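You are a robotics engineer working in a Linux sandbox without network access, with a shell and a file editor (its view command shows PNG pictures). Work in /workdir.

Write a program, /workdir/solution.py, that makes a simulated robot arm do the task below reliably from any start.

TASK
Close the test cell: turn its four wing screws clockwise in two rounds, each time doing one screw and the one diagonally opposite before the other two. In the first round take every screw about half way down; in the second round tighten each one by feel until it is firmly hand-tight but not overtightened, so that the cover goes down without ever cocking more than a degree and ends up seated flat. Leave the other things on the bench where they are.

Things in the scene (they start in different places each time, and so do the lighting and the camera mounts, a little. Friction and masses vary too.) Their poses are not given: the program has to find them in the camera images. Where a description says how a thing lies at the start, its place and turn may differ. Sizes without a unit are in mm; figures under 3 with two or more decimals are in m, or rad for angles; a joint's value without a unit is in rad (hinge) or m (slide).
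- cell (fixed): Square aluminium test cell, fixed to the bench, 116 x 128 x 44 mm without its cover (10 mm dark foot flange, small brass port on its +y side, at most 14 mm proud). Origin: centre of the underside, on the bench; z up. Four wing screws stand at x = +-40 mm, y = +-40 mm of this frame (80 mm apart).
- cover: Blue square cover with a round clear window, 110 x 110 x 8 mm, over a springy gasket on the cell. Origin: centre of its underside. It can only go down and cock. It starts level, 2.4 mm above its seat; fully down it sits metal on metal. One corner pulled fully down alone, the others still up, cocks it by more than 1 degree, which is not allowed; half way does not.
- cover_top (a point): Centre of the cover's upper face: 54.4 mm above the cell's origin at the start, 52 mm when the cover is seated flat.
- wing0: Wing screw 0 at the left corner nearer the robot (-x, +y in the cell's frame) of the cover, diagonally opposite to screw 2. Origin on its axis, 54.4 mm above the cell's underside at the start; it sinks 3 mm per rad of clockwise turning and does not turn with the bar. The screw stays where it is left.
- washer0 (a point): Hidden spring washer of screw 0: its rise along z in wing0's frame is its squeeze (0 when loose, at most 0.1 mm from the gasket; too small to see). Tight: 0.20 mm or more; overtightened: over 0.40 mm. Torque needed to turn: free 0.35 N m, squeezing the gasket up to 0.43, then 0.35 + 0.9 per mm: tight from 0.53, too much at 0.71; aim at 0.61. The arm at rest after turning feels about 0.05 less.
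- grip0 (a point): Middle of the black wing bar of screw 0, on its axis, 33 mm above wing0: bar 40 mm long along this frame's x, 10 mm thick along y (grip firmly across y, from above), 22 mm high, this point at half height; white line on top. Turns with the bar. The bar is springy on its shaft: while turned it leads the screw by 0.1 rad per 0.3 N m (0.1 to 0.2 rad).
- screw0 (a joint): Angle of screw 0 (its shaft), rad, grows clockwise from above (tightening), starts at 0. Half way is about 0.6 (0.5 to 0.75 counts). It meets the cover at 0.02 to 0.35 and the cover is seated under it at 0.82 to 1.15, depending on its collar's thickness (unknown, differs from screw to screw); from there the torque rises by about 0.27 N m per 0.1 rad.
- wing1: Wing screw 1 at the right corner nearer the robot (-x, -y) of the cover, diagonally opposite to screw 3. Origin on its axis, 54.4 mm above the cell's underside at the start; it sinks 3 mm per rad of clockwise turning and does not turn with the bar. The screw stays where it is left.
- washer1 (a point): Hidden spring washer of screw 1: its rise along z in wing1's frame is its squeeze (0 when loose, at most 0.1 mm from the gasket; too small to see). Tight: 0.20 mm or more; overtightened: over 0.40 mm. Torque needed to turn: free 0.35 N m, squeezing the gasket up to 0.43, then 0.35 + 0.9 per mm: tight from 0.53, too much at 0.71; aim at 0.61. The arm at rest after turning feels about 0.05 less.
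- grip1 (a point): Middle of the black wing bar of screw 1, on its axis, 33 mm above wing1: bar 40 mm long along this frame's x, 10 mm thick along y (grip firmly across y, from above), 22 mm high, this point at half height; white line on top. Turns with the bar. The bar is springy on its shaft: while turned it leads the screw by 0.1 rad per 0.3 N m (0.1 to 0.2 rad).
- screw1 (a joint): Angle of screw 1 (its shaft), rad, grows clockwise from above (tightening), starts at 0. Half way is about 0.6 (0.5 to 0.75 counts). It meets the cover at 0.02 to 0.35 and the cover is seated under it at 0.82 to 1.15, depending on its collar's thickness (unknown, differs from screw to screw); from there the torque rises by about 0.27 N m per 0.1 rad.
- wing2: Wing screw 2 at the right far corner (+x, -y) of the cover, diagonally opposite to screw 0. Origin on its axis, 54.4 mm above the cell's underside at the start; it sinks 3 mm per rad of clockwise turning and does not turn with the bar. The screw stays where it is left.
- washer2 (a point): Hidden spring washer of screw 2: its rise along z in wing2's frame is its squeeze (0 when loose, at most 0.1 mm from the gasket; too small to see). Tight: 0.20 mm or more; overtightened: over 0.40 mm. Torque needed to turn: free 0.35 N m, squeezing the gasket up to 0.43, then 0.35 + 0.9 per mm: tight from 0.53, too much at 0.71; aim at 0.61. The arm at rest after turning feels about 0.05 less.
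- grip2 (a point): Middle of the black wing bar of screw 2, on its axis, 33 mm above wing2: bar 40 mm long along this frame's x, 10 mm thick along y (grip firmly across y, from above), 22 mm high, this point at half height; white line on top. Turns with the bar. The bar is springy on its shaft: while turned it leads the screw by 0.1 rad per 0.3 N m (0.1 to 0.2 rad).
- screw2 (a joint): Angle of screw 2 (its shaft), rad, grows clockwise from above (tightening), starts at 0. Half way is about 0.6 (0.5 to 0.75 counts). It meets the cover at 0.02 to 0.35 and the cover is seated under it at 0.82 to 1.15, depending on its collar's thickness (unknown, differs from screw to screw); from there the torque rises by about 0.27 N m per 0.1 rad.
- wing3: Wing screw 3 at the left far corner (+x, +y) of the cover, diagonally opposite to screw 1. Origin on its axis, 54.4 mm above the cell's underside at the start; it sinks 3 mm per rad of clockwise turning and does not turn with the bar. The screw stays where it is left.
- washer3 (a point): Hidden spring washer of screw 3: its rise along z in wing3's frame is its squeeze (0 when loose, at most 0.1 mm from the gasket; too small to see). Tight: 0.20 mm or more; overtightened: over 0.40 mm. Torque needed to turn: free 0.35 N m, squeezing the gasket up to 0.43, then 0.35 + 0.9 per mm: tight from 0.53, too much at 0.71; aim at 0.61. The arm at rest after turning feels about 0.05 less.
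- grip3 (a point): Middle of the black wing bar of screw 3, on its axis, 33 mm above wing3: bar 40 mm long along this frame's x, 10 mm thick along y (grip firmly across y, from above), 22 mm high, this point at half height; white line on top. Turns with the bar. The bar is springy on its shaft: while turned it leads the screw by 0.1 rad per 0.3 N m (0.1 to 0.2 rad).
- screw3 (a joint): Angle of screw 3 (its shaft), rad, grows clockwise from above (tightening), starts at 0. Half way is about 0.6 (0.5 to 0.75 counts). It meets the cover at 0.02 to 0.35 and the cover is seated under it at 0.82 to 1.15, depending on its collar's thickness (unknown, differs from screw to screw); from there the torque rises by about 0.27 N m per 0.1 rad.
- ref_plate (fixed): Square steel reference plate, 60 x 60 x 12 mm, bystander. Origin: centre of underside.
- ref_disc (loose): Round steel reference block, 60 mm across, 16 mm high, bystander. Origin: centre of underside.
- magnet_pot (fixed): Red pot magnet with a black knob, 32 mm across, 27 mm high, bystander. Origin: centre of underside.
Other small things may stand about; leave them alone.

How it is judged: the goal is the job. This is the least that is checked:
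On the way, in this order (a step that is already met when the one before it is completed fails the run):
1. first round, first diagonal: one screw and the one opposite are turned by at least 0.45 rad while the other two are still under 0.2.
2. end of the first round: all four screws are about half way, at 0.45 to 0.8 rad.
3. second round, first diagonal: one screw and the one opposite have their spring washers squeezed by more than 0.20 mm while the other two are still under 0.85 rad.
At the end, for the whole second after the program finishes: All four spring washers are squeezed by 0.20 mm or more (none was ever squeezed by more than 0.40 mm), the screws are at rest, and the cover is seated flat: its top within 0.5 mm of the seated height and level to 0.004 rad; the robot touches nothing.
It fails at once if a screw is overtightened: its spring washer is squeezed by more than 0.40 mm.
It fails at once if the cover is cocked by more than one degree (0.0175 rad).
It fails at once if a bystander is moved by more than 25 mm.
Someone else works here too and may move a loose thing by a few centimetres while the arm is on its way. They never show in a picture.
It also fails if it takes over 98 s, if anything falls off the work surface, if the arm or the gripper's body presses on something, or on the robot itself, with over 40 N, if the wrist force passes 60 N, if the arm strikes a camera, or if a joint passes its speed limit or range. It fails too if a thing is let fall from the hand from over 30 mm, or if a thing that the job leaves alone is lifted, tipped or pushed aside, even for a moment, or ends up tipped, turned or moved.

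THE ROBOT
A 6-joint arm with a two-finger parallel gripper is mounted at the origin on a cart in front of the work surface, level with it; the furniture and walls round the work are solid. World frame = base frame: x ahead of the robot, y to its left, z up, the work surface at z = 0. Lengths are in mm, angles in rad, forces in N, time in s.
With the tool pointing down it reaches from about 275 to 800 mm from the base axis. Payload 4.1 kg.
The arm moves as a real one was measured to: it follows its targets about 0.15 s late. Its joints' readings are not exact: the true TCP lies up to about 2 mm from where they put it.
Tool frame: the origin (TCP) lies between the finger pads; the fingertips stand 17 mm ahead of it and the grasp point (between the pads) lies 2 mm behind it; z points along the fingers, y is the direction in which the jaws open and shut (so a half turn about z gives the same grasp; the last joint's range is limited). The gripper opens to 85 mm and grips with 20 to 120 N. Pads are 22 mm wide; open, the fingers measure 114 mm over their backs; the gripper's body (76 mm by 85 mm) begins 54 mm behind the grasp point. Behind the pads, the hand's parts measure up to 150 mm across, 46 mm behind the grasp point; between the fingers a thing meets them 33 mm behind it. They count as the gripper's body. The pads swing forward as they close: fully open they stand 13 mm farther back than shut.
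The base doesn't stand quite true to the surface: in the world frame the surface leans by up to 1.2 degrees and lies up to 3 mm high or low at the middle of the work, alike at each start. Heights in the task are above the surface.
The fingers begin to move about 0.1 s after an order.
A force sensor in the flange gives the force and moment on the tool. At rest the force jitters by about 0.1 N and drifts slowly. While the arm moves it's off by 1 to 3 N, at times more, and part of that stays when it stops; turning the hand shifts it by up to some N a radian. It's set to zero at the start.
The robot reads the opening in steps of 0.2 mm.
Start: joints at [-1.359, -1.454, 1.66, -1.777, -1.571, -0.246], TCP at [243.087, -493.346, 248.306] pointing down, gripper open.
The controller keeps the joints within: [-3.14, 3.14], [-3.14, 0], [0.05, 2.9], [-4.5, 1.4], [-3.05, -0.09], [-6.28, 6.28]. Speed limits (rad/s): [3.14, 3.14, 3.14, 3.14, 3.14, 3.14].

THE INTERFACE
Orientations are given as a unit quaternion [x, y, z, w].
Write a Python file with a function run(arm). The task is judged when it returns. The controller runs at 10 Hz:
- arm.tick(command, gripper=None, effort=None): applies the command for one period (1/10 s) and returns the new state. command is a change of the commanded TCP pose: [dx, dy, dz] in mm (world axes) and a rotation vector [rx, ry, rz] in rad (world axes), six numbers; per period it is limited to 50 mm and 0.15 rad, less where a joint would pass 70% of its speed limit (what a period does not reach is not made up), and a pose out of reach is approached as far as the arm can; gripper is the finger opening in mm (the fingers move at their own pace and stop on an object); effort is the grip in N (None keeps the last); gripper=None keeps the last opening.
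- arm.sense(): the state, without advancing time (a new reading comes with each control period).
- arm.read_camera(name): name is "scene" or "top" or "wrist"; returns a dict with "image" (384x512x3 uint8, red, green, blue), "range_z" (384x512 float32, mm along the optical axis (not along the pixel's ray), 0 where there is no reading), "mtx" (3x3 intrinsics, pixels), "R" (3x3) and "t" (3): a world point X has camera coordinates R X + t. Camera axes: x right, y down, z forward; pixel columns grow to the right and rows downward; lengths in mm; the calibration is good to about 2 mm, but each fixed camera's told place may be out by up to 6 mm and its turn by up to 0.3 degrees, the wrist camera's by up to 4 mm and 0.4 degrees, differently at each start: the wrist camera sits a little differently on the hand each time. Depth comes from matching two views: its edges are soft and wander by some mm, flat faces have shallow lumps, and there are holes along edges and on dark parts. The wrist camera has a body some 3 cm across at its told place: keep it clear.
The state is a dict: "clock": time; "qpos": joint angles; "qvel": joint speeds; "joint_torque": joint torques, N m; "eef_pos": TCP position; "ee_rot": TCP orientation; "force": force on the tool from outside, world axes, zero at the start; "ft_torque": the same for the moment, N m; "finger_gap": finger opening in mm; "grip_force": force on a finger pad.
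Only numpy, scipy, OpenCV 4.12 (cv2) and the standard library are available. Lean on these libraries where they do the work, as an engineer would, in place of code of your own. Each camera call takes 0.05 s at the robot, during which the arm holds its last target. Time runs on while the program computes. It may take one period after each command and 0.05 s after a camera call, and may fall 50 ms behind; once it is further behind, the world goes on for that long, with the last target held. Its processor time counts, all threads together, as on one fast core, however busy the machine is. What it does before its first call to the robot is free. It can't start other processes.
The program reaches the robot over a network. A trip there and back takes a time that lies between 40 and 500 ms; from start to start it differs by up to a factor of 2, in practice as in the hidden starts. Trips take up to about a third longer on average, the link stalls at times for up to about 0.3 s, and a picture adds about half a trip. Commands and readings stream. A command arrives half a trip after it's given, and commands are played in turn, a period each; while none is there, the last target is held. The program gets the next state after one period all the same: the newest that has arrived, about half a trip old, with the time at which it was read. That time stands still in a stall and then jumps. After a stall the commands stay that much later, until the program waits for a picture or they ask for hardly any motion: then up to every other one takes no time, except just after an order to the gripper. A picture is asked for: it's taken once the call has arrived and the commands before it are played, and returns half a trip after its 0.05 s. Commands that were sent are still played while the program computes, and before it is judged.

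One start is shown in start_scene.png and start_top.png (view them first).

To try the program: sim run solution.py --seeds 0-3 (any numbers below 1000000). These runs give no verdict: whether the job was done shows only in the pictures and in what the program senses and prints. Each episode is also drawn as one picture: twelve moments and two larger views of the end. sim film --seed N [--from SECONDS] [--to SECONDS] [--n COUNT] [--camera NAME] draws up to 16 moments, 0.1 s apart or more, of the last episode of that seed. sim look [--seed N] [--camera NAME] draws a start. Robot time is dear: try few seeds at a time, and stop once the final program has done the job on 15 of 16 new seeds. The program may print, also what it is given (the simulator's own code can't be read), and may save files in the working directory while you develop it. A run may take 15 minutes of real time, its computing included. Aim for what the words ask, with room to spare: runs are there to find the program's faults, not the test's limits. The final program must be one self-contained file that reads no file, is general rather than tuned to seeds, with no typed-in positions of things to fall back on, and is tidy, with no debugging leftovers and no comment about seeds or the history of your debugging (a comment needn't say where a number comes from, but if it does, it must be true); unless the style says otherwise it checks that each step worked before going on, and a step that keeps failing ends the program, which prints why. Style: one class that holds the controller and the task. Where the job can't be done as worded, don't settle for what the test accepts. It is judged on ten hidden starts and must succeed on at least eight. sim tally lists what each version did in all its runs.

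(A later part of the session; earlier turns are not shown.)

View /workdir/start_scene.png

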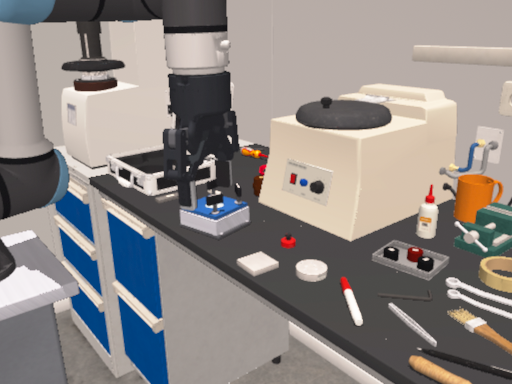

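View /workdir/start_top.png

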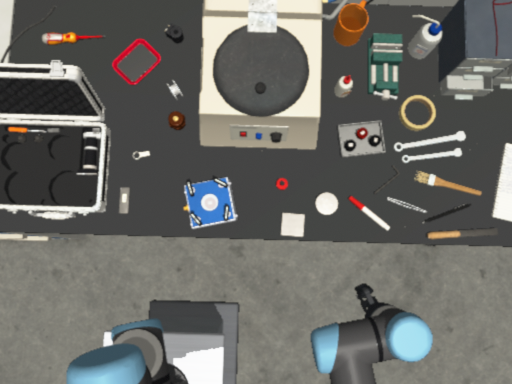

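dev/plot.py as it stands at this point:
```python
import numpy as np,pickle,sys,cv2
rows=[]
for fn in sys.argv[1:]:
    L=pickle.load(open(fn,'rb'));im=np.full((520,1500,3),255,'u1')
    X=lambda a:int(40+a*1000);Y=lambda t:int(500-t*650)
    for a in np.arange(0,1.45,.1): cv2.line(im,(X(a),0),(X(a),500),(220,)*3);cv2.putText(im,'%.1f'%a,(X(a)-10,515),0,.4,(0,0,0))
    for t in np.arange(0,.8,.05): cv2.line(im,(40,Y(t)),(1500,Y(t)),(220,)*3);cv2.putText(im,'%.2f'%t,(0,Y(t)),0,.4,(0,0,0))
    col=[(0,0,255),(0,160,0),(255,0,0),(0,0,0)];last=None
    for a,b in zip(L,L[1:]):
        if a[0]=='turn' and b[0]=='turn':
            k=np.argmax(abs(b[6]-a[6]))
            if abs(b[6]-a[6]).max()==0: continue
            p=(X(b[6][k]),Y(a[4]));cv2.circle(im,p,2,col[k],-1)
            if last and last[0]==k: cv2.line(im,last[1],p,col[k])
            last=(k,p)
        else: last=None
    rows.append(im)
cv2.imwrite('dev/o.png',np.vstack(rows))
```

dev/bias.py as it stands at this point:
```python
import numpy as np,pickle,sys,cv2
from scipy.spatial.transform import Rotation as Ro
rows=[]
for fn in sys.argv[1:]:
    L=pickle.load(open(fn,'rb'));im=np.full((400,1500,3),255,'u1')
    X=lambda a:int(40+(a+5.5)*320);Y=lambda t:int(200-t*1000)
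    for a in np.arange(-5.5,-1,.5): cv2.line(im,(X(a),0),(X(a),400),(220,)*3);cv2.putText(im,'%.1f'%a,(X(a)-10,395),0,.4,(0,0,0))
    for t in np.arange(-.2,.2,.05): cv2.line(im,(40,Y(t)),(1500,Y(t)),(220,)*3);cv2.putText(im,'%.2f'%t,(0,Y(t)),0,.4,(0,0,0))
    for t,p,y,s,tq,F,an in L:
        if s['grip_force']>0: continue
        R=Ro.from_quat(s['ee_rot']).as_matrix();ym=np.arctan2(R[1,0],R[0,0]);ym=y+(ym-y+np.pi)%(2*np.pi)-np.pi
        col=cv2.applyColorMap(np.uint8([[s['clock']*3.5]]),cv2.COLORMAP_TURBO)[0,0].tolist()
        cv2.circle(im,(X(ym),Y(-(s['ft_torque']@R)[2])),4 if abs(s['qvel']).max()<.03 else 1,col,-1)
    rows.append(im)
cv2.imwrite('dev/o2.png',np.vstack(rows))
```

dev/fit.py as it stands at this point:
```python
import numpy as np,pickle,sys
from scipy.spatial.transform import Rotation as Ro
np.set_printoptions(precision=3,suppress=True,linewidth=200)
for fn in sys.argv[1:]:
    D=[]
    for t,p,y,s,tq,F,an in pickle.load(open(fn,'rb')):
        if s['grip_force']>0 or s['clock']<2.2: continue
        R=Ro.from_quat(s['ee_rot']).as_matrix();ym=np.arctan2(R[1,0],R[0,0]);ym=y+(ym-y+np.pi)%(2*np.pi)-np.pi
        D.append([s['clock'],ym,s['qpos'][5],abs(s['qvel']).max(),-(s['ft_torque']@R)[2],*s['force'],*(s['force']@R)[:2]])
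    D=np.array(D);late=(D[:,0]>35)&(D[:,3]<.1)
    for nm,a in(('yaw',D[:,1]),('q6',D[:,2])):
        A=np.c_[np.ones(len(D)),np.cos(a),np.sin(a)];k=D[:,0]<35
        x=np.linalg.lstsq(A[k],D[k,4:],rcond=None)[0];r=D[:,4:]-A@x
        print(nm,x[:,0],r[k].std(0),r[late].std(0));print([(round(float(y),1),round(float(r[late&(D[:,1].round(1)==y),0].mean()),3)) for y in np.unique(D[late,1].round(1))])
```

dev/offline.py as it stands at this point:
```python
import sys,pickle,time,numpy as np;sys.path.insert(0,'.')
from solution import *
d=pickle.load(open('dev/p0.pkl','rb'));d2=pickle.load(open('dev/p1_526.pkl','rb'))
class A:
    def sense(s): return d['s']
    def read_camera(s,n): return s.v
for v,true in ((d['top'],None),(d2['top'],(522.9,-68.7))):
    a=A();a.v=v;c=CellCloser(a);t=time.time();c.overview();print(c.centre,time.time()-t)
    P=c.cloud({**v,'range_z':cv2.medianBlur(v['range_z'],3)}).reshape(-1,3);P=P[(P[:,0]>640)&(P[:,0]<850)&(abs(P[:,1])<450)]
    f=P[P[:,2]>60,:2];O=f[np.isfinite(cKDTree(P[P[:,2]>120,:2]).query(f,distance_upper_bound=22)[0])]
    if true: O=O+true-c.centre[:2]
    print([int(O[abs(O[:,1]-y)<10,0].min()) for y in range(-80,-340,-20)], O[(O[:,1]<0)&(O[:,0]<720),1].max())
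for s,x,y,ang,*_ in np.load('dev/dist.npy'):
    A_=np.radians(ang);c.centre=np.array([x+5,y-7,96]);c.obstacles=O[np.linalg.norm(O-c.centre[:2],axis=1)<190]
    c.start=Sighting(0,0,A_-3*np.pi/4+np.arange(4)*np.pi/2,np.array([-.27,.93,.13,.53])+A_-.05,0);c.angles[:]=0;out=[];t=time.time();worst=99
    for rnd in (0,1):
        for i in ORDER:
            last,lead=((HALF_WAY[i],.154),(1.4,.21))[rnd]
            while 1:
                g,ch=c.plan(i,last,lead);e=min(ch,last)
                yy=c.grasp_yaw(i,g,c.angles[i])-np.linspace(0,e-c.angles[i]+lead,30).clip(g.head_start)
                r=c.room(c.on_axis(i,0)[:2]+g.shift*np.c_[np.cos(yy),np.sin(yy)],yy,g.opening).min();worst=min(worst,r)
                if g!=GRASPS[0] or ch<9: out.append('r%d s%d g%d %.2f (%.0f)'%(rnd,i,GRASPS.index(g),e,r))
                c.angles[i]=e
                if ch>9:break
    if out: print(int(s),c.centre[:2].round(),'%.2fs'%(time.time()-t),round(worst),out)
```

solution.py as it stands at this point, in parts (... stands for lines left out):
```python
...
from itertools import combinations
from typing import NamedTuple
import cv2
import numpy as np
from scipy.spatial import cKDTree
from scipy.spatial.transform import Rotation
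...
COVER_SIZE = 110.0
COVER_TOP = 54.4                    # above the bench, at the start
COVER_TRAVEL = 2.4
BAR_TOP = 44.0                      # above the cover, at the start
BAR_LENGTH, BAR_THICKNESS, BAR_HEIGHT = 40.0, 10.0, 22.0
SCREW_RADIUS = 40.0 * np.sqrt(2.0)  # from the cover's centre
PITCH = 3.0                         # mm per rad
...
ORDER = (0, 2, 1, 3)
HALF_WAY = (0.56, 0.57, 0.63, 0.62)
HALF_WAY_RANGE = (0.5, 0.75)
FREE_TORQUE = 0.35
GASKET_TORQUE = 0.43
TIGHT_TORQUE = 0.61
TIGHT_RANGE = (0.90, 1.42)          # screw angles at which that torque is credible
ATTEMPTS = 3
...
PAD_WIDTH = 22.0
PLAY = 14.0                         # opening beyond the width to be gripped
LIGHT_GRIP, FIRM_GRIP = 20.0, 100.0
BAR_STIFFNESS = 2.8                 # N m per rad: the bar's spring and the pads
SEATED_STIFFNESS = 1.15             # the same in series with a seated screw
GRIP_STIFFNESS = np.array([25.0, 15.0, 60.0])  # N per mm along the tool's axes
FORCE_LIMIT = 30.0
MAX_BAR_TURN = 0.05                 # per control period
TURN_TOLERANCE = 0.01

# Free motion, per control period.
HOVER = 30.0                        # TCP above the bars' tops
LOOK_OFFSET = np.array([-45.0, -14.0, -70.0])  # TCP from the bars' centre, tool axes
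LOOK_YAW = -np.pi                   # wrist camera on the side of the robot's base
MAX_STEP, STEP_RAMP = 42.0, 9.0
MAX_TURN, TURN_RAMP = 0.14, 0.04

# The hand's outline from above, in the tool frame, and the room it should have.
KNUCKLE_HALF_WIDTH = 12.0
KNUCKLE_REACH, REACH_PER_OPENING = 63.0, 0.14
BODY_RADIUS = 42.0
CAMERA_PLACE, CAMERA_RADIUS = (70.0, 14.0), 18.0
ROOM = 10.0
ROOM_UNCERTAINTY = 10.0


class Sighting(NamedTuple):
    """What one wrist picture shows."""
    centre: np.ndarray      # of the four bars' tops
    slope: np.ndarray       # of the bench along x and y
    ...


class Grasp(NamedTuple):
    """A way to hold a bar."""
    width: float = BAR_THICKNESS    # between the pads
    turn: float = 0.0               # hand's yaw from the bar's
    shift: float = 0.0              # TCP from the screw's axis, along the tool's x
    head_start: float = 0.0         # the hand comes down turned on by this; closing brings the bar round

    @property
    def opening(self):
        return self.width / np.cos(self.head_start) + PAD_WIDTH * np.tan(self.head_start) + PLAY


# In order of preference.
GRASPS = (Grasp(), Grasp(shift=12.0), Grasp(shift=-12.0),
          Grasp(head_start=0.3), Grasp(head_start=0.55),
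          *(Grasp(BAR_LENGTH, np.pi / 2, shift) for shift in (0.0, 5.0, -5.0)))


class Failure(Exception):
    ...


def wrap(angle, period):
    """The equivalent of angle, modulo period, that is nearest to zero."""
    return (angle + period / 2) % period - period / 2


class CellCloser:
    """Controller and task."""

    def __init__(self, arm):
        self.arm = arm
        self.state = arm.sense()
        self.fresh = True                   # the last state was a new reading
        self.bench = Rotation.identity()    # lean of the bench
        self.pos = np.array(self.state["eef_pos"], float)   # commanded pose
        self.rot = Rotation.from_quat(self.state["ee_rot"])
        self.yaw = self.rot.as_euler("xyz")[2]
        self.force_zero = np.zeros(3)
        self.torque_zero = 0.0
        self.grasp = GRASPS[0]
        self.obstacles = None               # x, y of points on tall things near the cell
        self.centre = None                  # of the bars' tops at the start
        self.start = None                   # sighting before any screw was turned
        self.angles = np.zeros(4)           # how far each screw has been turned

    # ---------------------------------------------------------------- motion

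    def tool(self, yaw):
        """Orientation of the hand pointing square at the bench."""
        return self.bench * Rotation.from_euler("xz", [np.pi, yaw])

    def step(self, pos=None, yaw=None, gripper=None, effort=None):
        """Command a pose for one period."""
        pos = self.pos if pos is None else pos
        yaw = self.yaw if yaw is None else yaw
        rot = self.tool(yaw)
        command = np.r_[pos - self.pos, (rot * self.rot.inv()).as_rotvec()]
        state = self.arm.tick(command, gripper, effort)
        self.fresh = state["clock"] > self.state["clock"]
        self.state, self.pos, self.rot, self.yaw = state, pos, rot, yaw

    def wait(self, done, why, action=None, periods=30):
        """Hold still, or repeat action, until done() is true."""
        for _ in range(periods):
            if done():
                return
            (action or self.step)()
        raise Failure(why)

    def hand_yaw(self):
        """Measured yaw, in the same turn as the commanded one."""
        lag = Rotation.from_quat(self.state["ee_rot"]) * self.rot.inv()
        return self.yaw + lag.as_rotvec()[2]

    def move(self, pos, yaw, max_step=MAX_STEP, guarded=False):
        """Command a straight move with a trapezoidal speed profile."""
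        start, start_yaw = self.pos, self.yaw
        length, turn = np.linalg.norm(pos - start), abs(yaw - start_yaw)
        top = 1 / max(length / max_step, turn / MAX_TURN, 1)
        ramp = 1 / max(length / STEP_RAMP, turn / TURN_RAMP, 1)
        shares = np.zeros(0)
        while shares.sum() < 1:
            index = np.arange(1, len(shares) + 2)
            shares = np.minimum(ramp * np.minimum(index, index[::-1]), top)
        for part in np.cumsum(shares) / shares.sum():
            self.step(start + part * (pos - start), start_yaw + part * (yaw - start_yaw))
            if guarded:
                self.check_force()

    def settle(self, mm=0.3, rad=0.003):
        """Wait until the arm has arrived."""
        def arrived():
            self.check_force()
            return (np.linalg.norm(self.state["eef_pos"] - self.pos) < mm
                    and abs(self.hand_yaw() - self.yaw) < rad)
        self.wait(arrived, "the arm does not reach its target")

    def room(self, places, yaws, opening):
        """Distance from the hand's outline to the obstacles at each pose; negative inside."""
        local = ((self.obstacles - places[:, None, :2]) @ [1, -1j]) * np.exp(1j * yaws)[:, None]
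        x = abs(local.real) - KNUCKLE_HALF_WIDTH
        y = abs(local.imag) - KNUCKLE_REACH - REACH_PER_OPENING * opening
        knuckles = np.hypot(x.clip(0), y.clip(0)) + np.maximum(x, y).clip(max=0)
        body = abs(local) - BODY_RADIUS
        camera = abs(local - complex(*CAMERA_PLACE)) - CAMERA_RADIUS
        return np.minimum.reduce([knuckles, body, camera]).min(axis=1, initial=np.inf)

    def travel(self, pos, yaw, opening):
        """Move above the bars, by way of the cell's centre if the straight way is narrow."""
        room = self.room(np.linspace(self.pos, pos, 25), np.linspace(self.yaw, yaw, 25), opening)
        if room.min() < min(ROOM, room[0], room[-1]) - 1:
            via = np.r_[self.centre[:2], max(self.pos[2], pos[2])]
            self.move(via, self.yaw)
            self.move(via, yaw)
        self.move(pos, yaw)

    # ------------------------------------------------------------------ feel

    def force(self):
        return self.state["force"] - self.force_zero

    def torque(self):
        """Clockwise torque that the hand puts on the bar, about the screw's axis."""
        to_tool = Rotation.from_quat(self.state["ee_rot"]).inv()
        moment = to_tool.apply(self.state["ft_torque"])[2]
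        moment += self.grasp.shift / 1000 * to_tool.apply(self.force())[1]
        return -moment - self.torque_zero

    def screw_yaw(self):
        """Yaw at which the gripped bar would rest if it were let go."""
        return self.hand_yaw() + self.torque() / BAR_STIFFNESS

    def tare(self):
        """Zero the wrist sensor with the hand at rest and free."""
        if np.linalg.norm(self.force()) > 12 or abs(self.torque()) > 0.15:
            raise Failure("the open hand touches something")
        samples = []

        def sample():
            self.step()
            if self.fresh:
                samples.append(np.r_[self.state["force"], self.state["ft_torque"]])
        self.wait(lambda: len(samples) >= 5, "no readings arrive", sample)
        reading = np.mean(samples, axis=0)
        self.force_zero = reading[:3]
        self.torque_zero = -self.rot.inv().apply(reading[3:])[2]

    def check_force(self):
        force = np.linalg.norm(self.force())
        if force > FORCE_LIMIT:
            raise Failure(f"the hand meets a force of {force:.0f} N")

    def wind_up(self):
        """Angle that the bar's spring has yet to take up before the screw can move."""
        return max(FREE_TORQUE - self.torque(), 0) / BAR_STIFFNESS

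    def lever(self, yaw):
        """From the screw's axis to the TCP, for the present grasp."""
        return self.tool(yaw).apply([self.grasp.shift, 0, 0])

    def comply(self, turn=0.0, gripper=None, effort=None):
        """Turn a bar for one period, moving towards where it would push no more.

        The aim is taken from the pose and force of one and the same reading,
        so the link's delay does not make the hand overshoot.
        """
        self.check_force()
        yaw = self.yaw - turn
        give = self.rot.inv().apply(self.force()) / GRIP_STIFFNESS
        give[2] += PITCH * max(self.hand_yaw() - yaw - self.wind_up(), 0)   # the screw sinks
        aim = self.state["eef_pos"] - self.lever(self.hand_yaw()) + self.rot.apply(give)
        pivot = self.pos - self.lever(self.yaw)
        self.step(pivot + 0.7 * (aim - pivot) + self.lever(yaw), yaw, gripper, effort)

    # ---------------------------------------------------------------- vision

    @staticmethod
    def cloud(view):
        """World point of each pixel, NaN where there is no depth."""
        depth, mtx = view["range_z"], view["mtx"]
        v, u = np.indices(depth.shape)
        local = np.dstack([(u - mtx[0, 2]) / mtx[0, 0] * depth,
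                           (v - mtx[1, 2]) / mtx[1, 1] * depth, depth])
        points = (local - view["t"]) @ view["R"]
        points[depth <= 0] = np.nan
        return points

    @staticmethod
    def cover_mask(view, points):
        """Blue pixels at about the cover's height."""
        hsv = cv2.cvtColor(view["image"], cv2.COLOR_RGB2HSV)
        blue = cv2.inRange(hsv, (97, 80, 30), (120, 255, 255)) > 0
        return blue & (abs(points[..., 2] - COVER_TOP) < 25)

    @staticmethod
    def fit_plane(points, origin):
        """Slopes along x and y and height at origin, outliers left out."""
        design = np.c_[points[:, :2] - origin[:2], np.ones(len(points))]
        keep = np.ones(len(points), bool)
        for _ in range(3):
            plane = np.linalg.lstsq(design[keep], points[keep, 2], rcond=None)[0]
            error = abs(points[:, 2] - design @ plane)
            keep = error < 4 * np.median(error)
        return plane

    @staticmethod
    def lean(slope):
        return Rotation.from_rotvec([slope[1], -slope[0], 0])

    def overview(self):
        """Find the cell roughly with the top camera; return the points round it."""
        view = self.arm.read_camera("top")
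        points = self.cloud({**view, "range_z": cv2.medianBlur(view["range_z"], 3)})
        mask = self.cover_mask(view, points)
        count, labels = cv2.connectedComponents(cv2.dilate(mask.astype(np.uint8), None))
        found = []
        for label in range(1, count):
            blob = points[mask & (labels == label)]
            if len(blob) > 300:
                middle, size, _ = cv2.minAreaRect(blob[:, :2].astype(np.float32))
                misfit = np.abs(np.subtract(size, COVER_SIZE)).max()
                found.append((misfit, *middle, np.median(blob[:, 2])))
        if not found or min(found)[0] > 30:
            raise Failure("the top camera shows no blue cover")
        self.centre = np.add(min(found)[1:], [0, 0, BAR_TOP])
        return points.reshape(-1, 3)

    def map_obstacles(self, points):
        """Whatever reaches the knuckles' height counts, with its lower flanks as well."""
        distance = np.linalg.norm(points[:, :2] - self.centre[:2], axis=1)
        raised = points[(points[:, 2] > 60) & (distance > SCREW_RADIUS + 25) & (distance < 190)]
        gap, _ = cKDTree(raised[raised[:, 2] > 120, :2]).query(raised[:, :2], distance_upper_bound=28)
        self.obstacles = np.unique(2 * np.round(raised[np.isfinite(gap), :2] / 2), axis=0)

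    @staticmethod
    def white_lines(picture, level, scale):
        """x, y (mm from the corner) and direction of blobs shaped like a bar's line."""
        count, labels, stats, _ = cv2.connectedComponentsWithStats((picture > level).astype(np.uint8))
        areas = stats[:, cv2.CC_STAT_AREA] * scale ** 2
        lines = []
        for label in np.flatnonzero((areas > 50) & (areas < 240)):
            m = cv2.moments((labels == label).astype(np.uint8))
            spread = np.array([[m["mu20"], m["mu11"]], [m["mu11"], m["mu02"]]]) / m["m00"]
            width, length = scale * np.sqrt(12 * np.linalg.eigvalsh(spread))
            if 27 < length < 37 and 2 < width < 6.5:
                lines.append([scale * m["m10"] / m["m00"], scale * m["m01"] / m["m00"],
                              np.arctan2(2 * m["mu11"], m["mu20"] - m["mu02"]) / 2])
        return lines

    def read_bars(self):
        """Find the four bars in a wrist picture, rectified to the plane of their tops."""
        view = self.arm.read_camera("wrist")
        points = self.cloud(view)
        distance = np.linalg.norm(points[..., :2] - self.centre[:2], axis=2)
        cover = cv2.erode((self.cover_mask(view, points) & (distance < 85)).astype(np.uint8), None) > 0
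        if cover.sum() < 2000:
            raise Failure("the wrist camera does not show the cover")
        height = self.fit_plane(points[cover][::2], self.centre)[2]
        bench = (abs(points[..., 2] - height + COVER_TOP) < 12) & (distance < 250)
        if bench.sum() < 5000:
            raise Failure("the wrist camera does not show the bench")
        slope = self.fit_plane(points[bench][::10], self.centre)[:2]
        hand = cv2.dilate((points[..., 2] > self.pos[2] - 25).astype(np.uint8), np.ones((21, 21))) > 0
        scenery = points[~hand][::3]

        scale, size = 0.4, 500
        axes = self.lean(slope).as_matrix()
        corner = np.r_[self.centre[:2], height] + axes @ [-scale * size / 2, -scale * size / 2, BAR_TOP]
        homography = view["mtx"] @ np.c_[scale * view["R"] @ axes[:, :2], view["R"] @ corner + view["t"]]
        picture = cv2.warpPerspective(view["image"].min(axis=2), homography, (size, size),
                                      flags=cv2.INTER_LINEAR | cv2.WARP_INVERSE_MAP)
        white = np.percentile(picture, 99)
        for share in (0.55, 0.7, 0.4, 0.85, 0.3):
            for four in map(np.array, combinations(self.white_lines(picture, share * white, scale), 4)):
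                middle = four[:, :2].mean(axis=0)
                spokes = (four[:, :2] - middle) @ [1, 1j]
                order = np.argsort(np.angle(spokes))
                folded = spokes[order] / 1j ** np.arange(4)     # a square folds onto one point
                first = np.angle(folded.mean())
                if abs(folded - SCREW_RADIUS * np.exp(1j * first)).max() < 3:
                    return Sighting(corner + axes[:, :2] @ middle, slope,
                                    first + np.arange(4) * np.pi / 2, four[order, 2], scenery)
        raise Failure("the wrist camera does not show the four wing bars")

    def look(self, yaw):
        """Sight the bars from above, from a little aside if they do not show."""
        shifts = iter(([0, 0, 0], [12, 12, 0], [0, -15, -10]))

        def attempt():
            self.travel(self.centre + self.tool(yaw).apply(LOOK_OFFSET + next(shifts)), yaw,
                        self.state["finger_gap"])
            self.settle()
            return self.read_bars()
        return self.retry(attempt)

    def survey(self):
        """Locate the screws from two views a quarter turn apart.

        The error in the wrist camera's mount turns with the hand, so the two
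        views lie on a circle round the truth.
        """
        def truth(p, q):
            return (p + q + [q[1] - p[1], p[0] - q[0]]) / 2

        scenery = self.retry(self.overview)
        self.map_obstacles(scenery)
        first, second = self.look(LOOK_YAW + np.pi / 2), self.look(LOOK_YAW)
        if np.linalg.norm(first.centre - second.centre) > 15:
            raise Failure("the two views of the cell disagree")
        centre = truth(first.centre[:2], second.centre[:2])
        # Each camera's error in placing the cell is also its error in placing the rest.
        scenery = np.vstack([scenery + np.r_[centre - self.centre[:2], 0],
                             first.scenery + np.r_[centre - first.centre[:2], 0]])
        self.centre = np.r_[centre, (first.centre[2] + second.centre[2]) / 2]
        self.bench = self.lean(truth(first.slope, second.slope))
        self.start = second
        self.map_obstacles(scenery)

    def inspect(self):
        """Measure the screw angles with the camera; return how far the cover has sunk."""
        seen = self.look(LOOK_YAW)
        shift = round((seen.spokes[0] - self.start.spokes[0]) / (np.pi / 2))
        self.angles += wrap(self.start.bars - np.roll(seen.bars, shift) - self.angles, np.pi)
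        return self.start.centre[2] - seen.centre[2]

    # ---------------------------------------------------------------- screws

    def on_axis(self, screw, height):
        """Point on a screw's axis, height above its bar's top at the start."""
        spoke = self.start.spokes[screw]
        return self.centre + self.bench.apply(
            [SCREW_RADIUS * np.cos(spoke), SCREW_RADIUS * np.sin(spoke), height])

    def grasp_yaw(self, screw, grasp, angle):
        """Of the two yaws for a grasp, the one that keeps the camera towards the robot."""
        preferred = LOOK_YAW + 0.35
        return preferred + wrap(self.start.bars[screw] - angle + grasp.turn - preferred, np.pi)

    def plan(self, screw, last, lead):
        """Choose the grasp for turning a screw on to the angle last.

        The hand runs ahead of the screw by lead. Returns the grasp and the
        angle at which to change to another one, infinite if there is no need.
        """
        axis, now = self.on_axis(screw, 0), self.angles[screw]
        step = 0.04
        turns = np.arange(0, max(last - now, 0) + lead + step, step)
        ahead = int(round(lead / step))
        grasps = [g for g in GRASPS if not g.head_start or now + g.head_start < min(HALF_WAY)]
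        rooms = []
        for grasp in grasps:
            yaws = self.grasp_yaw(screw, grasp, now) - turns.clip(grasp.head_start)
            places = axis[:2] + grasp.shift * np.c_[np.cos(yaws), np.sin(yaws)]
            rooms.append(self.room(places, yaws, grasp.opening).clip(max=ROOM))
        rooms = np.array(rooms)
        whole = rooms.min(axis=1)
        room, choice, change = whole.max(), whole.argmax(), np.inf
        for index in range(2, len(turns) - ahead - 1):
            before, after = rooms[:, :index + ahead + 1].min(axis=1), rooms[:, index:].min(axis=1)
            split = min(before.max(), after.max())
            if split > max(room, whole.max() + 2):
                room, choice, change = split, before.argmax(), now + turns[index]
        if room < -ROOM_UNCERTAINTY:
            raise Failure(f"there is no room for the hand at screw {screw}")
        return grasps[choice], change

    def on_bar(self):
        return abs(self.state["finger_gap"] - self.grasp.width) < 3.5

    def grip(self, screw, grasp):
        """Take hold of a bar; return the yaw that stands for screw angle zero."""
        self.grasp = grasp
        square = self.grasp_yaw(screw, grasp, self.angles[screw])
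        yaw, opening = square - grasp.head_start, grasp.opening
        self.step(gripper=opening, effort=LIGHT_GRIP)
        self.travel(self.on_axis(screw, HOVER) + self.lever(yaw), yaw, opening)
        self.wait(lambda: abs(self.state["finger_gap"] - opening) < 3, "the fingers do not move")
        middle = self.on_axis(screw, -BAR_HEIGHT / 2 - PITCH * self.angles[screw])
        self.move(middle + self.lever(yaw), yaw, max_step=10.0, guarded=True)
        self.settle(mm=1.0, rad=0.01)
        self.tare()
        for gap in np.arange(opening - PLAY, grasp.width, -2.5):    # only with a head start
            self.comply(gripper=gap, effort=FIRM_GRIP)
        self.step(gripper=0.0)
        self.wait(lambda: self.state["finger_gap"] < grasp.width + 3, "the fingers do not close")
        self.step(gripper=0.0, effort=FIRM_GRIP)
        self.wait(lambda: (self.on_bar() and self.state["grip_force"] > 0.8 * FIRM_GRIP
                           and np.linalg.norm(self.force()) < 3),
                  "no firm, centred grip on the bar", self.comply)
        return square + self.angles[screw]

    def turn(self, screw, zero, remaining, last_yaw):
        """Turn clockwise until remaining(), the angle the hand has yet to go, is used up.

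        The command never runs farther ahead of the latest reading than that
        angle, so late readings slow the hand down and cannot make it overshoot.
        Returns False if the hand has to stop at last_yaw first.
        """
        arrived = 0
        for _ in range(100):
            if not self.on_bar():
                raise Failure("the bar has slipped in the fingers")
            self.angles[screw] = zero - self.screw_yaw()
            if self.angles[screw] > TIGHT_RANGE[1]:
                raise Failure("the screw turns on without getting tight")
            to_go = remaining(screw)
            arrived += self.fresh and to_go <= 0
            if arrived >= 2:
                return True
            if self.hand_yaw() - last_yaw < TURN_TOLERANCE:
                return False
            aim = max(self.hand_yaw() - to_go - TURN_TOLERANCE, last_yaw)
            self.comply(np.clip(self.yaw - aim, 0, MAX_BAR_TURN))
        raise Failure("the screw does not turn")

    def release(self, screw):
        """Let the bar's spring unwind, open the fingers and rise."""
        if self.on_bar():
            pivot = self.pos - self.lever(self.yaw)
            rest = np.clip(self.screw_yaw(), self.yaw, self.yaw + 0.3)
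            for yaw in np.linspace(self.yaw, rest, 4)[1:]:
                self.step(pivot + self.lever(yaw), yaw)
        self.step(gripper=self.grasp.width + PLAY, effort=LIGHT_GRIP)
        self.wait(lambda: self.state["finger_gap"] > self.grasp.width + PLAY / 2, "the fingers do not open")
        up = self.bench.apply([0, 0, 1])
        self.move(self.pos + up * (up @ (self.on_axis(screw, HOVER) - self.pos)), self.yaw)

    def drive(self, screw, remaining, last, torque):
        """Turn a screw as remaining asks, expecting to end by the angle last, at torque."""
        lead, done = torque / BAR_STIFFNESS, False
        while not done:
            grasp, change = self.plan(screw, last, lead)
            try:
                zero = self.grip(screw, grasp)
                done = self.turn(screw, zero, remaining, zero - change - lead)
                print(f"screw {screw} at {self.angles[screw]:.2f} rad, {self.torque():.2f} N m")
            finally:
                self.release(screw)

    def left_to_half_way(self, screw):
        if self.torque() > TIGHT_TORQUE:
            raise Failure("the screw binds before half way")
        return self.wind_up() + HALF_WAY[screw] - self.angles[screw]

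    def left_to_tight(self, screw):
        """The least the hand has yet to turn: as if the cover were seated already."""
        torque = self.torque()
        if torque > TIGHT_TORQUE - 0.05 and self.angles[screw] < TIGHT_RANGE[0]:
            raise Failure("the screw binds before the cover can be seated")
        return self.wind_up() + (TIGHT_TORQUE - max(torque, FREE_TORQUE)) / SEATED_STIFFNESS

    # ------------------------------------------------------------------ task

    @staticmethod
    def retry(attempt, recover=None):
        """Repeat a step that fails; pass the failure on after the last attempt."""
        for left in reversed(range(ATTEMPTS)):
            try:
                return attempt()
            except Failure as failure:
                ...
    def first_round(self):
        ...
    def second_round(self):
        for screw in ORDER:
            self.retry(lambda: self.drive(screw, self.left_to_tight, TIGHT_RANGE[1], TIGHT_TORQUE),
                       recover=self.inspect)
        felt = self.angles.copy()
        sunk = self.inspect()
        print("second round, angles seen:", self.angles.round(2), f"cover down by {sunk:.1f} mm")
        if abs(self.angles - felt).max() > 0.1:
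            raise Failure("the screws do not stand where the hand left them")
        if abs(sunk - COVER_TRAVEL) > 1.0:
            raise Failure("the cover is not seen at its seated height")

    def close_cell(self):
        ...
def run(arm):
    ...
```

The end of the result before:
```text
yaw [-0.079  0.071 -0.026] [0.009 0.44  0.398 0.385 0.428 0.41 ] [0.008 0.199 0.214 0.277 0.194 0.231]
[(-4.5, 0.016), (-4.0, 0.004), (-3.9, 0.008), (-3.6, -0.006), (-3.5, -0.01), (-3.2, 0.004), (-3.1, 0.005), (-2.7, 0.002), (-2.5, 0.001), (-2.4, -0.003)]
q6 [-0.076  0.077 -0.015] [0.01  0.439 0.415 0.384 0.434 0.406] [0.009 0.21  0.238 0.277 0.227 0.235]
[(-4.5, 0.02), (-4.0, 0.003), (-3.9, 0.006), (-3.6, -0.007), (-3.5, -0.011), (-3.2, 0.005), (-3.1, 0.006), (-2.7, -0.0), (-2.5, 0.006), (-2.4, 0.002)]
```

```bash
cd /workdir; python3 - <<'E'
s=open('solution.py').read()
def rep(a,b):
    global s
    assert s.count(a)==1,a
    s=s.replace(a,b)
def between(a,b,new):
    global s
    i,j=s.index(a),s.index(b);s=s[:i]+new+s[j:]
rep('''        self.force_zero = np.zeros(3)
        self.torque_zero = 0.0
''','''        self.free = True                    # the hand is clear of everything
        self.free_readings = []             # yaw and wrist sensor reading while it was
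        self.bias = np.zeros((3, 4))        # of that reading, per term of harmonics()
''')
rep('''        self.state, self.pos, self.rot, self.yaw = state, pos, rot, yaw
''','''        self.state, self.pos, self.rot, self.yaw = state, pos, rot, yaw
        if self.free and self.fresh:
            self.free_readings.append(np.r_[self.hand_yaw(), self.reading()])
''')
between("    def force(self):","    def screw_yaw(",'''    def reading(self):
        """The wrist sensor's force (world axes) and the hand's clockwise torque."""
        axis = Rotation.from_quat(self.state["ee_rot"]).apply([0, 0, 1])
        return np.r_[self.state["force"], -axis @ self.state["ft_torque"]]

    def load(self):
        """The reading without the sensor's bias."""
        return self.reading() - harmonics(self.hand_yaw()) @ self.bias

    def force(self):
        return self.load()[:3]

    def torque(self):
        """Clockwise torque that the hand puts on the bar, about the screw's axis."""
        load = self.load()
        return load[3] - self.grasp.shift / 1000 * (self.rot.apply([0, 1, 0]) @ load[:3])

''')
between("    def tare(self):","    def check_force(",'''    def tare(self):
        """Zero the wrist sensor, with the open hand at rest.

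        Its bias changes as the hand turns; the readings taken in free motion show how.
        """
        readings = np.array(self.free_readings)
        self.bias = np.linalg.lstsq(harmonics(readings[:, 0]), readings[:, 1:], rcond=None)[0]
        samples = []

        def sample():
            self.step()
            if self.fresh:
                samples.append(self.load())
        self.wait(lambda: len(samples) >= 5, "no readings arrive", sample)
        rest = np.mean(samples, axis=0)
        if np.linalg.norm(rest[:3]) > 8 or abs(rest[3]) > 0.1:
            raise Failure("the open hand touches something")
        self.bias[0] += rest

''')
rep('''class CellCloser:''','''def harmonics(angle):
    return np.stack([np.ones_like(angle), np.cos(angle), np.sin(angle)], axis=-1)


class CellCloser:''')
rep('''        self.move(middle + self.lever(yaw)''','''        self.free = False
        self.move(middle + self.lever(yaw)''')
rep('''        self.move(self.pos + up * (up @ (self.on_axis(screw, HOVER) - self.pos)), self.yaw)
''','''        self.move(self.pos + up * (up @ (self.on_axis(screw, HOVER) - self.pos)), self.yaw)
        self.free = True
''')
open('solution.py','w').write(s)
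E
rm dev/log_*; (cat solution.py; sed 's/EXTRA/pass/' dev/tail.py) > dev/t.py; sim run dev/t.py --seeds 25,53,98; python3 dev/plot.py dev/log_*;python3 dev/bias.py dev/log_*; python3 dev/fit.py dev/log_* | grep -A1 yaw
```

View /workdir/dev/o.png

```text
seed 25: ran (74.58 s)
  peaks (forces smoothed over 0.04 s; joint_speed as a share of its limit): {'wrist_N': 7.61, 'joint_speed': 0.49}
  printed:
     seen 2.3 [ 577.55 -127.33   97.74] [-0.8  -1.05] -2.439 [-0.381  0.82   0.017  0.42 ]
     seen 5.2 [ 575.97 -130.86   97.67] [-1.09 -1.07] -2.437 [-0.38   0.82   0.022  0.422]
    screw 0 at 0.57 rad, 0.37 N m
      plan 11.5 2 Grasp(width=10.0, turn=0.0, shift=12.0, head_start=0.0) inf room 15.6 [618. -92.  96.] 3394
    screw 2 at 0.64 rad, 0.41 N m
      plan 18.0 1 Grasp(width=10.0, turn=0.0, shift=0.0, head_start=0.55) inf room 10.4 [ 612. -171.   98.] 3394
    screw 1 at 0.59 rad, 0.35 N m
    screw 3 at 0.63 rad, 0.34 N m
     seen 31.1 [ 575.78 -130.87   96.67] [-1.09 -1.07] -2.438 [-0.94   0.28  -0.601 -0.199]
    first round, angles seen: [0.56 0.54 0.62 0.62]
    screw 0 at 1.35 rad, 0.62 N m
      plan 39.2 2 Grasp(width=10.0, turn=0.0, shift=12.0, head_start=0.0) 1.02 room 7.1 [618. -92.  96.] 3394
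    screw 2 at 0.96 rad, 0.76 N m
      plan 45.3 2 Grasp(width=10.0, turn=0.0, shift=12.0, head_start=0.0) 1.04 room 6.0 [618. -92.  96.] 3394
    trying again: the screw binds before the cover can be seated
     seen 51.4 [ 575.94 -130.85   95.44] [-1.08 -1.06] -2.438 [ 1.417  0.281 -1.005 -0.2  ]
      plan 51.4 2 Grasp(width=40.0, turn=1.5707963267948966, shift=5.0, head_start=0.0) inf room 6.2 [618. -92.  96.] 3394
    screw 2 at 1.09 rad, 0.66 N m
      plan 56.9 1 Grasp(width=10.0, turn=0.0, shift=12.0, head_start=0.0) inf room 7.9 [ 612. -171.   98.] 3394
    screw 1 at 1.32 rad, 0.61 N m
    screw 3 at 1.36 rad, 0.63 N m
     seen 73.0 [ 575.82 -130.9    95.41] [-1.11 -1.07] -2.438 [ 1.419 -0.479 -1.072 -0.92 ]
    second round, angles seen: [1.34 1.3  1.09 1.34] cover down by 2.3 mm
    closed 72.9583
seed 53: stopped at 19.15 s: the arm or the gripper's body pressed on something with over 40 N (gripper body on polisher_c4) (19.15 s)
  peaks (forces smoothed over 0.04 s; joint_speed as a share of its limit): {'wrist_N': 41.05, 'joint_speed': 0.46}
  printed:
     seen 2.3 [ 564.58 -193.63   94.4 ] [-0.9  -1.04] -2.096 [-0.043  1.154  0.357  0.756]
     seen 5.2 [ 563.61 -192.14   94.34] [-1.11 -0.96] -2.104 [-0.046  1.157  0.356  0.755]
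    screw 0 at 0.57 rad, 0.37 N m
    screw 2 at 0.63 rad, 0.41 N m
      plan 17.4 1 Grasp(width=10.0, turn=0.0, shift=0.0, head_start=0.3) inf room -2.7 [ 614. -221.   94.] 3795
seed 98: stopped at 47.79 s: the arm or the gripper's body pressed on something with over 40 N (gripper body on polisher_c4) (47.79 s)
  peaks (forces smoothed over 0.04 s; joint_speed as a share of its limit): {'wrist_N': 34.13, 'joint_speed': 0.48}
  printed:
     seen 2.8 [665.04  31.31  95.03] [-0.91 -1.11] -2.479 [-0.421  0.774 -0.024  0.375]
     seen 4.9 [662.49  30.53  94.95] [-1.11 -0.93] -2.486 [-0.423  0.778 -0.02   0.376]
    screw 0 at 0.57 rad, 0.37 N m
    screw 2 at 0.64 rad, 0.39 N m
      plan 17.4 1 Grasp(width=40.0, turn=1.5707963267948966, shift=0.0, head_start=0.0) inf room 24.9 [698. -13.  95.] 1440
    screw 1 at 0.59 rad, 0.31 N m
    screw 3 at 0.63 rad, 0.34 N m
     seen 32.0 [662.12  30.73  93.94] [-1.11 -0.93] -2.477 [-0.982  0.206 -0.641 -0.247]
    first round, angles seen: [0.56 0.57 0.62 0.62]
    screw 0 at 1.35 rad, 0.61 N m
      plan 39.4 2 Grasp(width=10.0, turn=0.0, shift=0.0, head_start=0.0) inf room 16.4 [708.  67.  94.] 1440
    screw 2 at 1.08 rad, 0.61 N m
      plan 45.9 1 Grasp(width=10.0, turn=0.0, shift=0.0, head_start=0.0) inf room 2.0 [698. -13.  95.] 1440
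seed 25 drawn, picture: /workdir/pics/film_12_25.png
seed 53 drawn, picture: /workdir/pics/film_12_53.png
seed 98 drawn, picture: /workdir/pics/film_12_98.png
3 run
yaw [ 0.059 -0.061  0.033] [0.009 0.452 0.367 0.405 0.452 0.368] [nan nan nan nan nan nan]
[]
--
yaw [-0.004 -0.005  0.004] [0.005 0.39  0.406 0.372 0.408 0.391] [0.005 0.235 0.287 0.294 0.241 0.306]
[(-4.9, -0.004), (-4.1, 0.004), (-3.7, 0.001), (-3.6, 0.001), (-3.3, -0.001), (-3.1, -0.002), (-2.9, -0.001), (-2.8, 0.001), (-2.6, -0.0)]
--
yaw [0.111 0.043 0.153] [0.01  0.414 0.377 0.393 0.422 0.368] [0.01  0.16  0.255 0.224 0.228 0.172]
[(-4.9, 0.003), (-4.2, -0.013), (-4.1, 0.004), (-3.8, 0.008)]
numpy/_core/_methods.py:222: RuntimeWarning: Degrees of freedom <= 0 for slice
  ret = _var(a, axis=axis, dtype=dtype, out=out, ddof=ddof,
numpy/_core/_methods.py:180: RuntimeWarning: invalid value encountered in divide
  arrmean = um.true_divide(arrmean, div, out=arrmean,
numpy/_core/_methods.py:211: RuntimeWarning: invalid value encountered in divide
  ret = um.true_divide(
```

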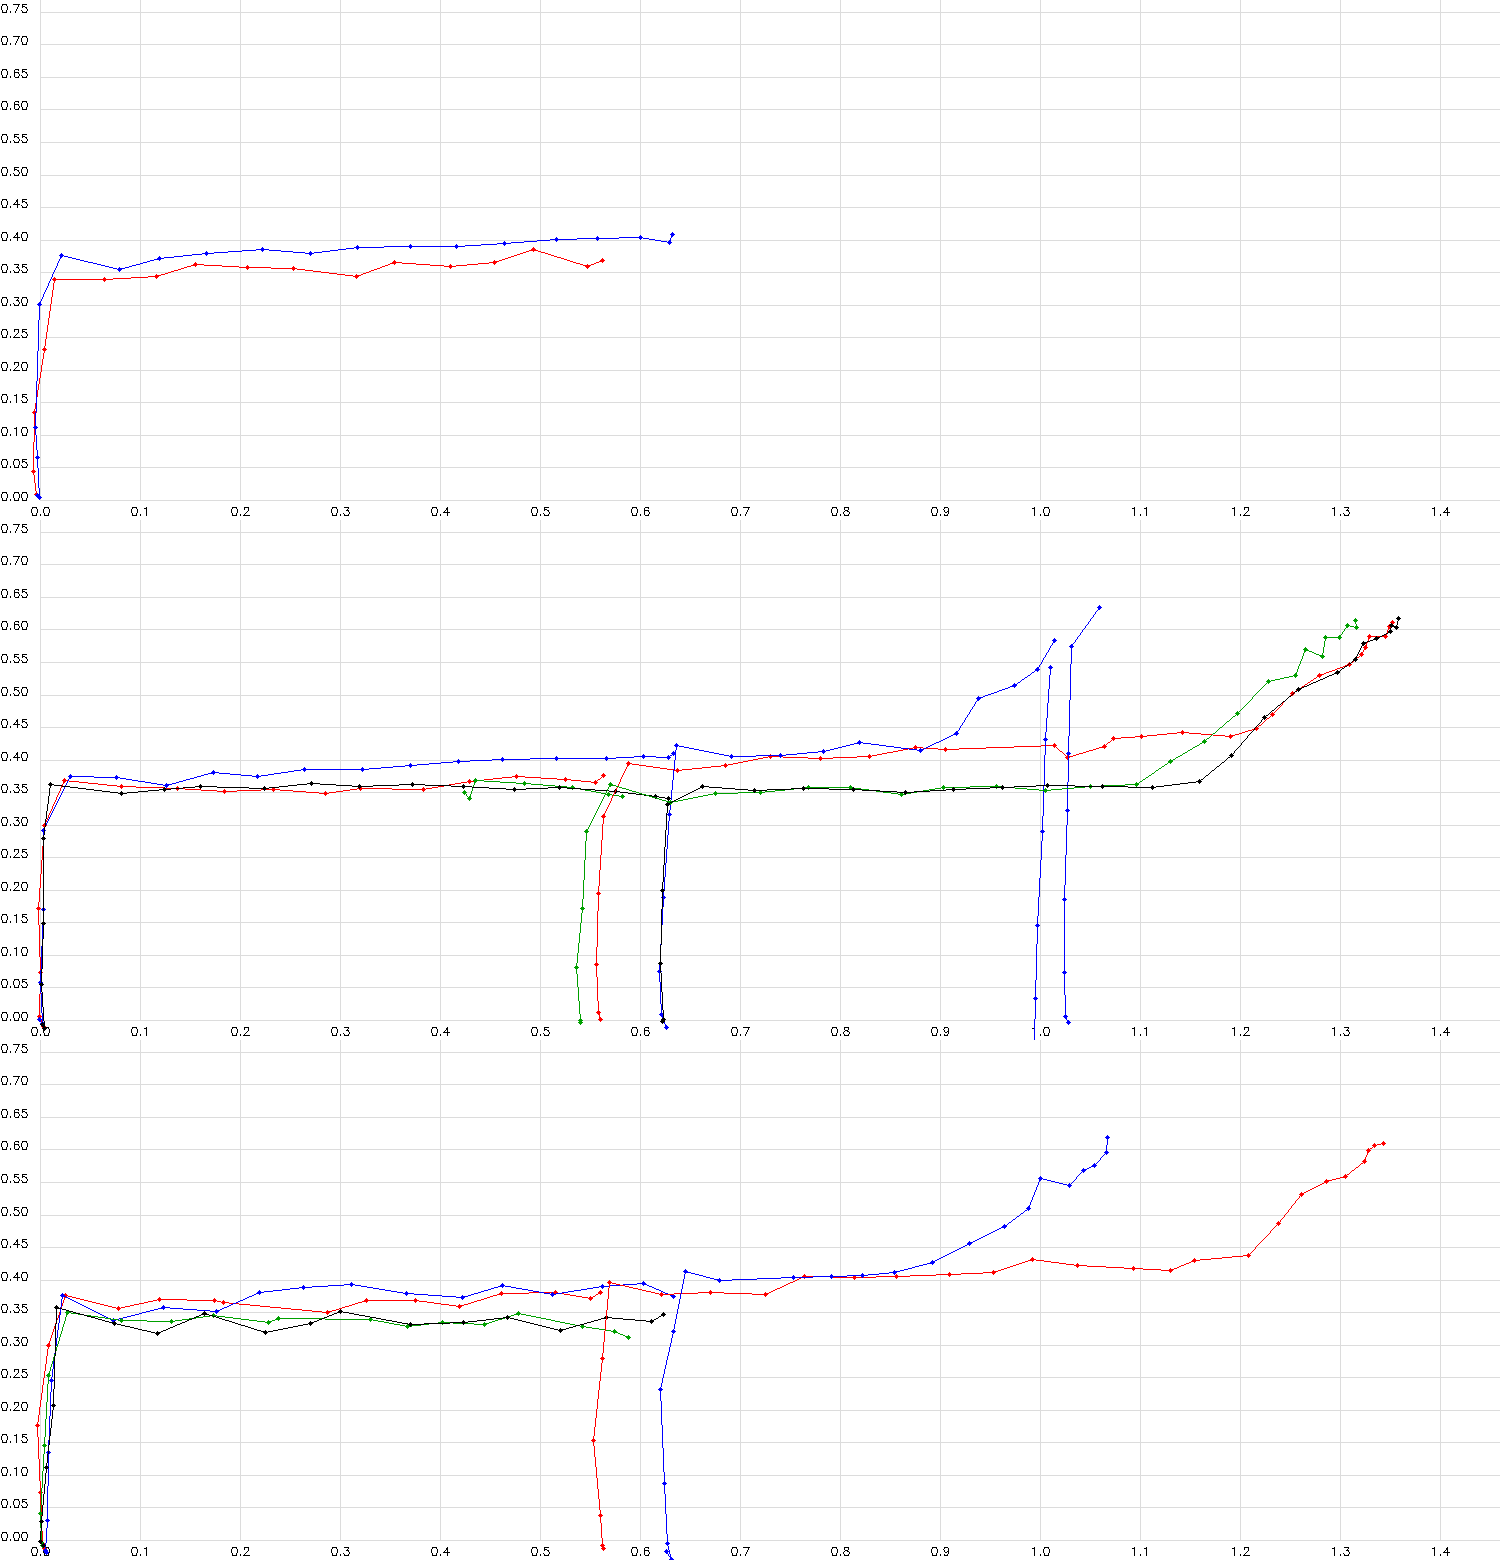

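```bash
cd /workdir; python3 - <<'E'
s=open('solution.py').read()
def rep(a,b):
    global s
    assert s.count(a)==1,a
    s=s.replace(a,b)
def between(a,b,new):
    global s
    i,j=s.index(a),s.index(b);s=s[:i]+new+s[j:]
rep("counts, with its lower flanks as well","counts, out to its foot")
rep("(points[:, 2] > 60) &","(points[:, 2] > 15) &")
rep("distance_upper_bound=28","distance_upper_bound=30")
rep("ROOM = 10.0\nROOM_UNCERTAINTY = 10.0","ROOM = 8.0\nROOM_UNCERTAINTY = 15.0             # a sloping thing's foot stands out farther than the rest")
rep("MAX_STEP, STEP_RAMP","LEAST_YAW = -6.0                    # keeps the last joint within its range\nMAX_STEP, STEP_RAMP")
rep("closing brings the bar round\n","closing brings the bar round\n    flipped: bool = False           # wrist camera away from the robot's base\n")
rep('''for shift in (0.0, 5.0, -5.0)))
''','''for shift in (0.0, 5.0, -5.0)))
GRASPS += tuple(grasp._replace(flipped=True) for grasp in GRASPS)
''')
between("    def grasp_yaw(","    def plan(",'''    def grasp_yaw(self, screw, grasp, angle):
        """Yaw at which the pads lie flat on the bar of a screw that stands at angle."""
        preferred = LOOK_YAW + 0.35
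        offset = wrap(self.start.bars[screw] - angle + grasp.turn - preferred, np.pi)
        return preferred + offset - grasp.flipped * np.copysign(np.pi, offset)

''')
between("        grasps = [g for g in GRASPS","        rooms = np.array(rooms)",'''        grasps, rooms = [], []
        for grasp in GRASPS:
            yaws = self.grasp_yaw(screw, grasp, now) - turns.clip(grasp.head_start)
            if yaws[-1] < LEAST_YAW or (grasp.head_start and now + grasp.head_start > min(HALF_WAY)):
                continue
            places = axis[:2] + grasp.shift * np.c_[np.cos(yaws), np.sin(yaws)]
            room = self.room(places, yaws, grasp.opening)
            if room.min() >= ROOM:
                return grasp, np.inf
            grasps.append(grasp)
            rooms.append(room.clip(max=ROOM))
''')
rep('''        local = ((self.obstacles - places[:, None, :2]) @ [1, -1j]) * np.exp(1j * yaws)[:, None]
''','''        offsets = self.obstacles @ [1, -1j] - (places[:, :2] @ [1, -1j])[:, None]
        local = offsets[:, (abs(offsets) < 110).any(axis=0)] * np.exp(1j * yaws)[:, None]
''')
rep('''        self.angles = np.zeros(4)           # how far each screw has been turned
''','''        self.angles = np.zeros(4)           # how far each screw has been turned
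        self.needs = np.full(4, FREE_TORQUE)    # torque each took when it was last turned
''')
rep('''            finally:
                self.release(screw)
''','''            finally:
                self.needs[screw] = np.clip(self.torque(), self.needs[screw], TIGHT_TORQUE)
                self.release(screw)
''')
between("    def left_to_tight(","    # ------------------------------------------------------------------ task",'''    def left_to_tight(self, screw):
        """The least the hand has yet to turn: as if the cover were seated already."""
        torque = self.torque()
        if torque > TIGHT_TORQUE - 0.05 and self.angles[screw] < TIGHT_RANGE[0]:
            raise Failure("the screw binds before the cover can be seated")
        if torque > TIGHT_TORQUE + 0.07:
            raise Failure(f"the torque jumps to {torque:.2f} N m")
        moves_at = max(torque, self.needs[screw])
        return (moves_at - torque) / BAR_STIFFNESS + (TIGHT_TORQUE - moves_at) / SEATED_STIFFNESS

''')
rep("TIGHT_RANGE[1], TIGHT_TORQUE)","TIGHT_RANGE[1] - 0.05, TIGHT_TORQUE)")
open('solution.py','w').write(s)
t=open('dev/offline.py').read()
t=t.replace("P[:,2]>60","P[:,2]>15").replace("bound=22","bound=30").replace("1.4,","1.37,")
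t=t.replace("worst=min(worst,r)","""worst=min(worst,r);keep=c.obstacles;c.obstacles=np.array([(669,y) for y in range(-380,-71,1)]+[(x,-72) for x in range(669,800)]);r=c.room(c.on_axis(i,0)[:2]+g.shift*np.c_[np.cos(yy),np.sin(yy)],yy,g.opening).min();c.obstacles=keep""").replace("or ch<9:","or ch<9 or r<10:")
open('dev/offline.py','w').write(t)
E
python3 dev/offline.py
```

```text
[535.24487305 -40.1102066   90.85509718] 0.021608591079711914
[656, 657, 657, 656, 661, 659, 658, 659, 657, 654, 651, 656, 653] -64.53482258154862
[527.94012451 -66.13358307  95.52876007] 0.01376485824584961
[665, 664, 658, 658, 659, 662, 656, 655, 659, 657, 657, 659, 659] -70.63029272339494
3 [ 569. -121.] 0.06s 8 ['r0 s1 g4 0.57 (16)', 'r1 s2 g0 1.15 (0)', 'r1 s2 g6 1.37 (19)', 'r1 s1 g1 1.37 (17)']
6 [ 543. -248.] 0.02s 11 ['r1 s2 g5 1.37 (19)']
8 [ 555. -130.] 0.02s 12 ['r0 s1 g4 0.57 (24)']
12 [621.  51.] 0.01s 18 ['r1 s2 g2 1.37 (inf)']
13 [653.  40.] 0.03s 8 ['r0 s1 g5 0.57 (25)', 'r1 s1 g13 0.89 (25)', 'r1 s1 g1 1.37 (2)']
14 [ 562. -168.] 0.05s 5 ['r0 s1 g4 0.57 (13)', 'r1 s2 g1 1.37 (13)', 'r1 s1 g1 1.37 (26)']
25 [ 575. -128.] 0.07s 2 ['r0 s2 g1 0.63 (18)', 'r0 s1 g4 0.57 (16)', 'r1 s2 g1 1.07 (-4)', 'r1 s2 g6 1.37 (11)', 'r1 s1 g1 1.37 (11)']
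28 [661.  65.] 0.01s 9 ['r0 s2 g2 0.63 (inf)', 'r1 s2 g5 1.37 (inf)']
43 [ 562. -105.] 0.04s 8 ['r0 s1 g4 0.57 (15)', 'r1 s1 g1 1.37 (28)']
46 [ 553. -151.] 0.04s 10 ['r0 s1 g3 0.57 (23)', 'r1 s2 g1 1.37 (14)']
50 [539. -94.] 0.01s 9 ['r0 s1 g1 0.57 (19)']
53 [ 564. -192.] 0.06s -2 ['r0 s1 g4 0.57 (8)', 'r1 s2 g1 1.37 (14)', 'r1 s1 g1 1.37 (20)']
55 [570. -34.] 0.01s 11 ['r0 s1 g1 0.57 (22)']
62 [ 565. -190.] 0.07s -4 ['r0 s2 g1 0.63 (10)', 'r0 s1 g1 0.57 (24)', 'r1 s2 g1 0.79 (2)', 'r1 s2 g6 1.37 (7)', 'r1 s1 g1 1.37 (21)']
70 [ 546. -133.] 0.01s 12 ['r0 s1 g4 0.57 (24)']
71 [ 565. -140.] 0.04s 9 ['r0 s1 g4 0.57 (19)', 'r1 s2 g1 1.07 (9)', 'r1 s2 g6 1.37 (19)', 'r1 s1 g1 1.37 (23)']
76 [ 555. -119.] 0.02s 15 ['r0 s1 g4 0.57 (27)']
79 [554. -97.] 0.02s 9 ['r1 s2 g0 0.71 (19)', 'r1 s2 g6 1.37 (17)']
80 [ 574. -180.] 0.11s -2 ['r0 s2 g1 0.63 (17)', 'r0 s1 g4 0.57 (11)', 'r1 s2 g1 0.95 (0)', 'r1 s2 g6 1.37 (4)', 'r1 s1 g1 1.37 (13)']
82 [566.  -4.] 0.01s 12 ['r0 s1 g5 0.57 (25)', 'r1 s1 g1 1.37 (16)']
84 [616.  23.] 0.01s 16 ['r0 s1 g5 0.57 (21)', 'r1 s1 g5 1.37 (22)']
89 [ 549. -169.] 0.03s 10 ['r0 s2 g1 0.63 (14)', 'r1 s2 g6 1.37 (18)']
91 [ 543. -154.] 0.02s 10 ['r1 s2 g5 1.37 (19)']
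98 [663.  31.] 0.04s 2 ['r0 s1 g5 0.57 (11)', 'r1 s1 g14 1.13 (13)', 'r1 s1 g1 1.37 (-2)']
101 [576. -84.] 0.03s -1 ['r0 s1 g4 0.57 (9)', 'r1 s1 g1 1.37 (12)']
107 [547. -62.] 0.01s 9 ['r0 s1 g1 0.57 (20)']
108 [ 558. -147.] 0.04s 7 ['r0 s1 g1 0.57 (27)', 'r1 s2 g1 0.87 (8)', 'r1 s2 g6 1.37 (17)']
113 [ 565. -123.] 0.02s 9 ['r0 s1 g4 0.57 (19)', 'r1 s2 g1 1.37 (1)', 'r1 s1 g1 1.37 (22)']
118 [ 565. -130.] 0.04s 4 ['r0 s2 g0 0.63 (6)', 'r0 s1 g1 0.57 (28)', 'r1 s2 g1 0.91 (-3)', 'r1 s2 g6 1.37 (14)', 'r1 s1 g1 1.37 (21)']
```

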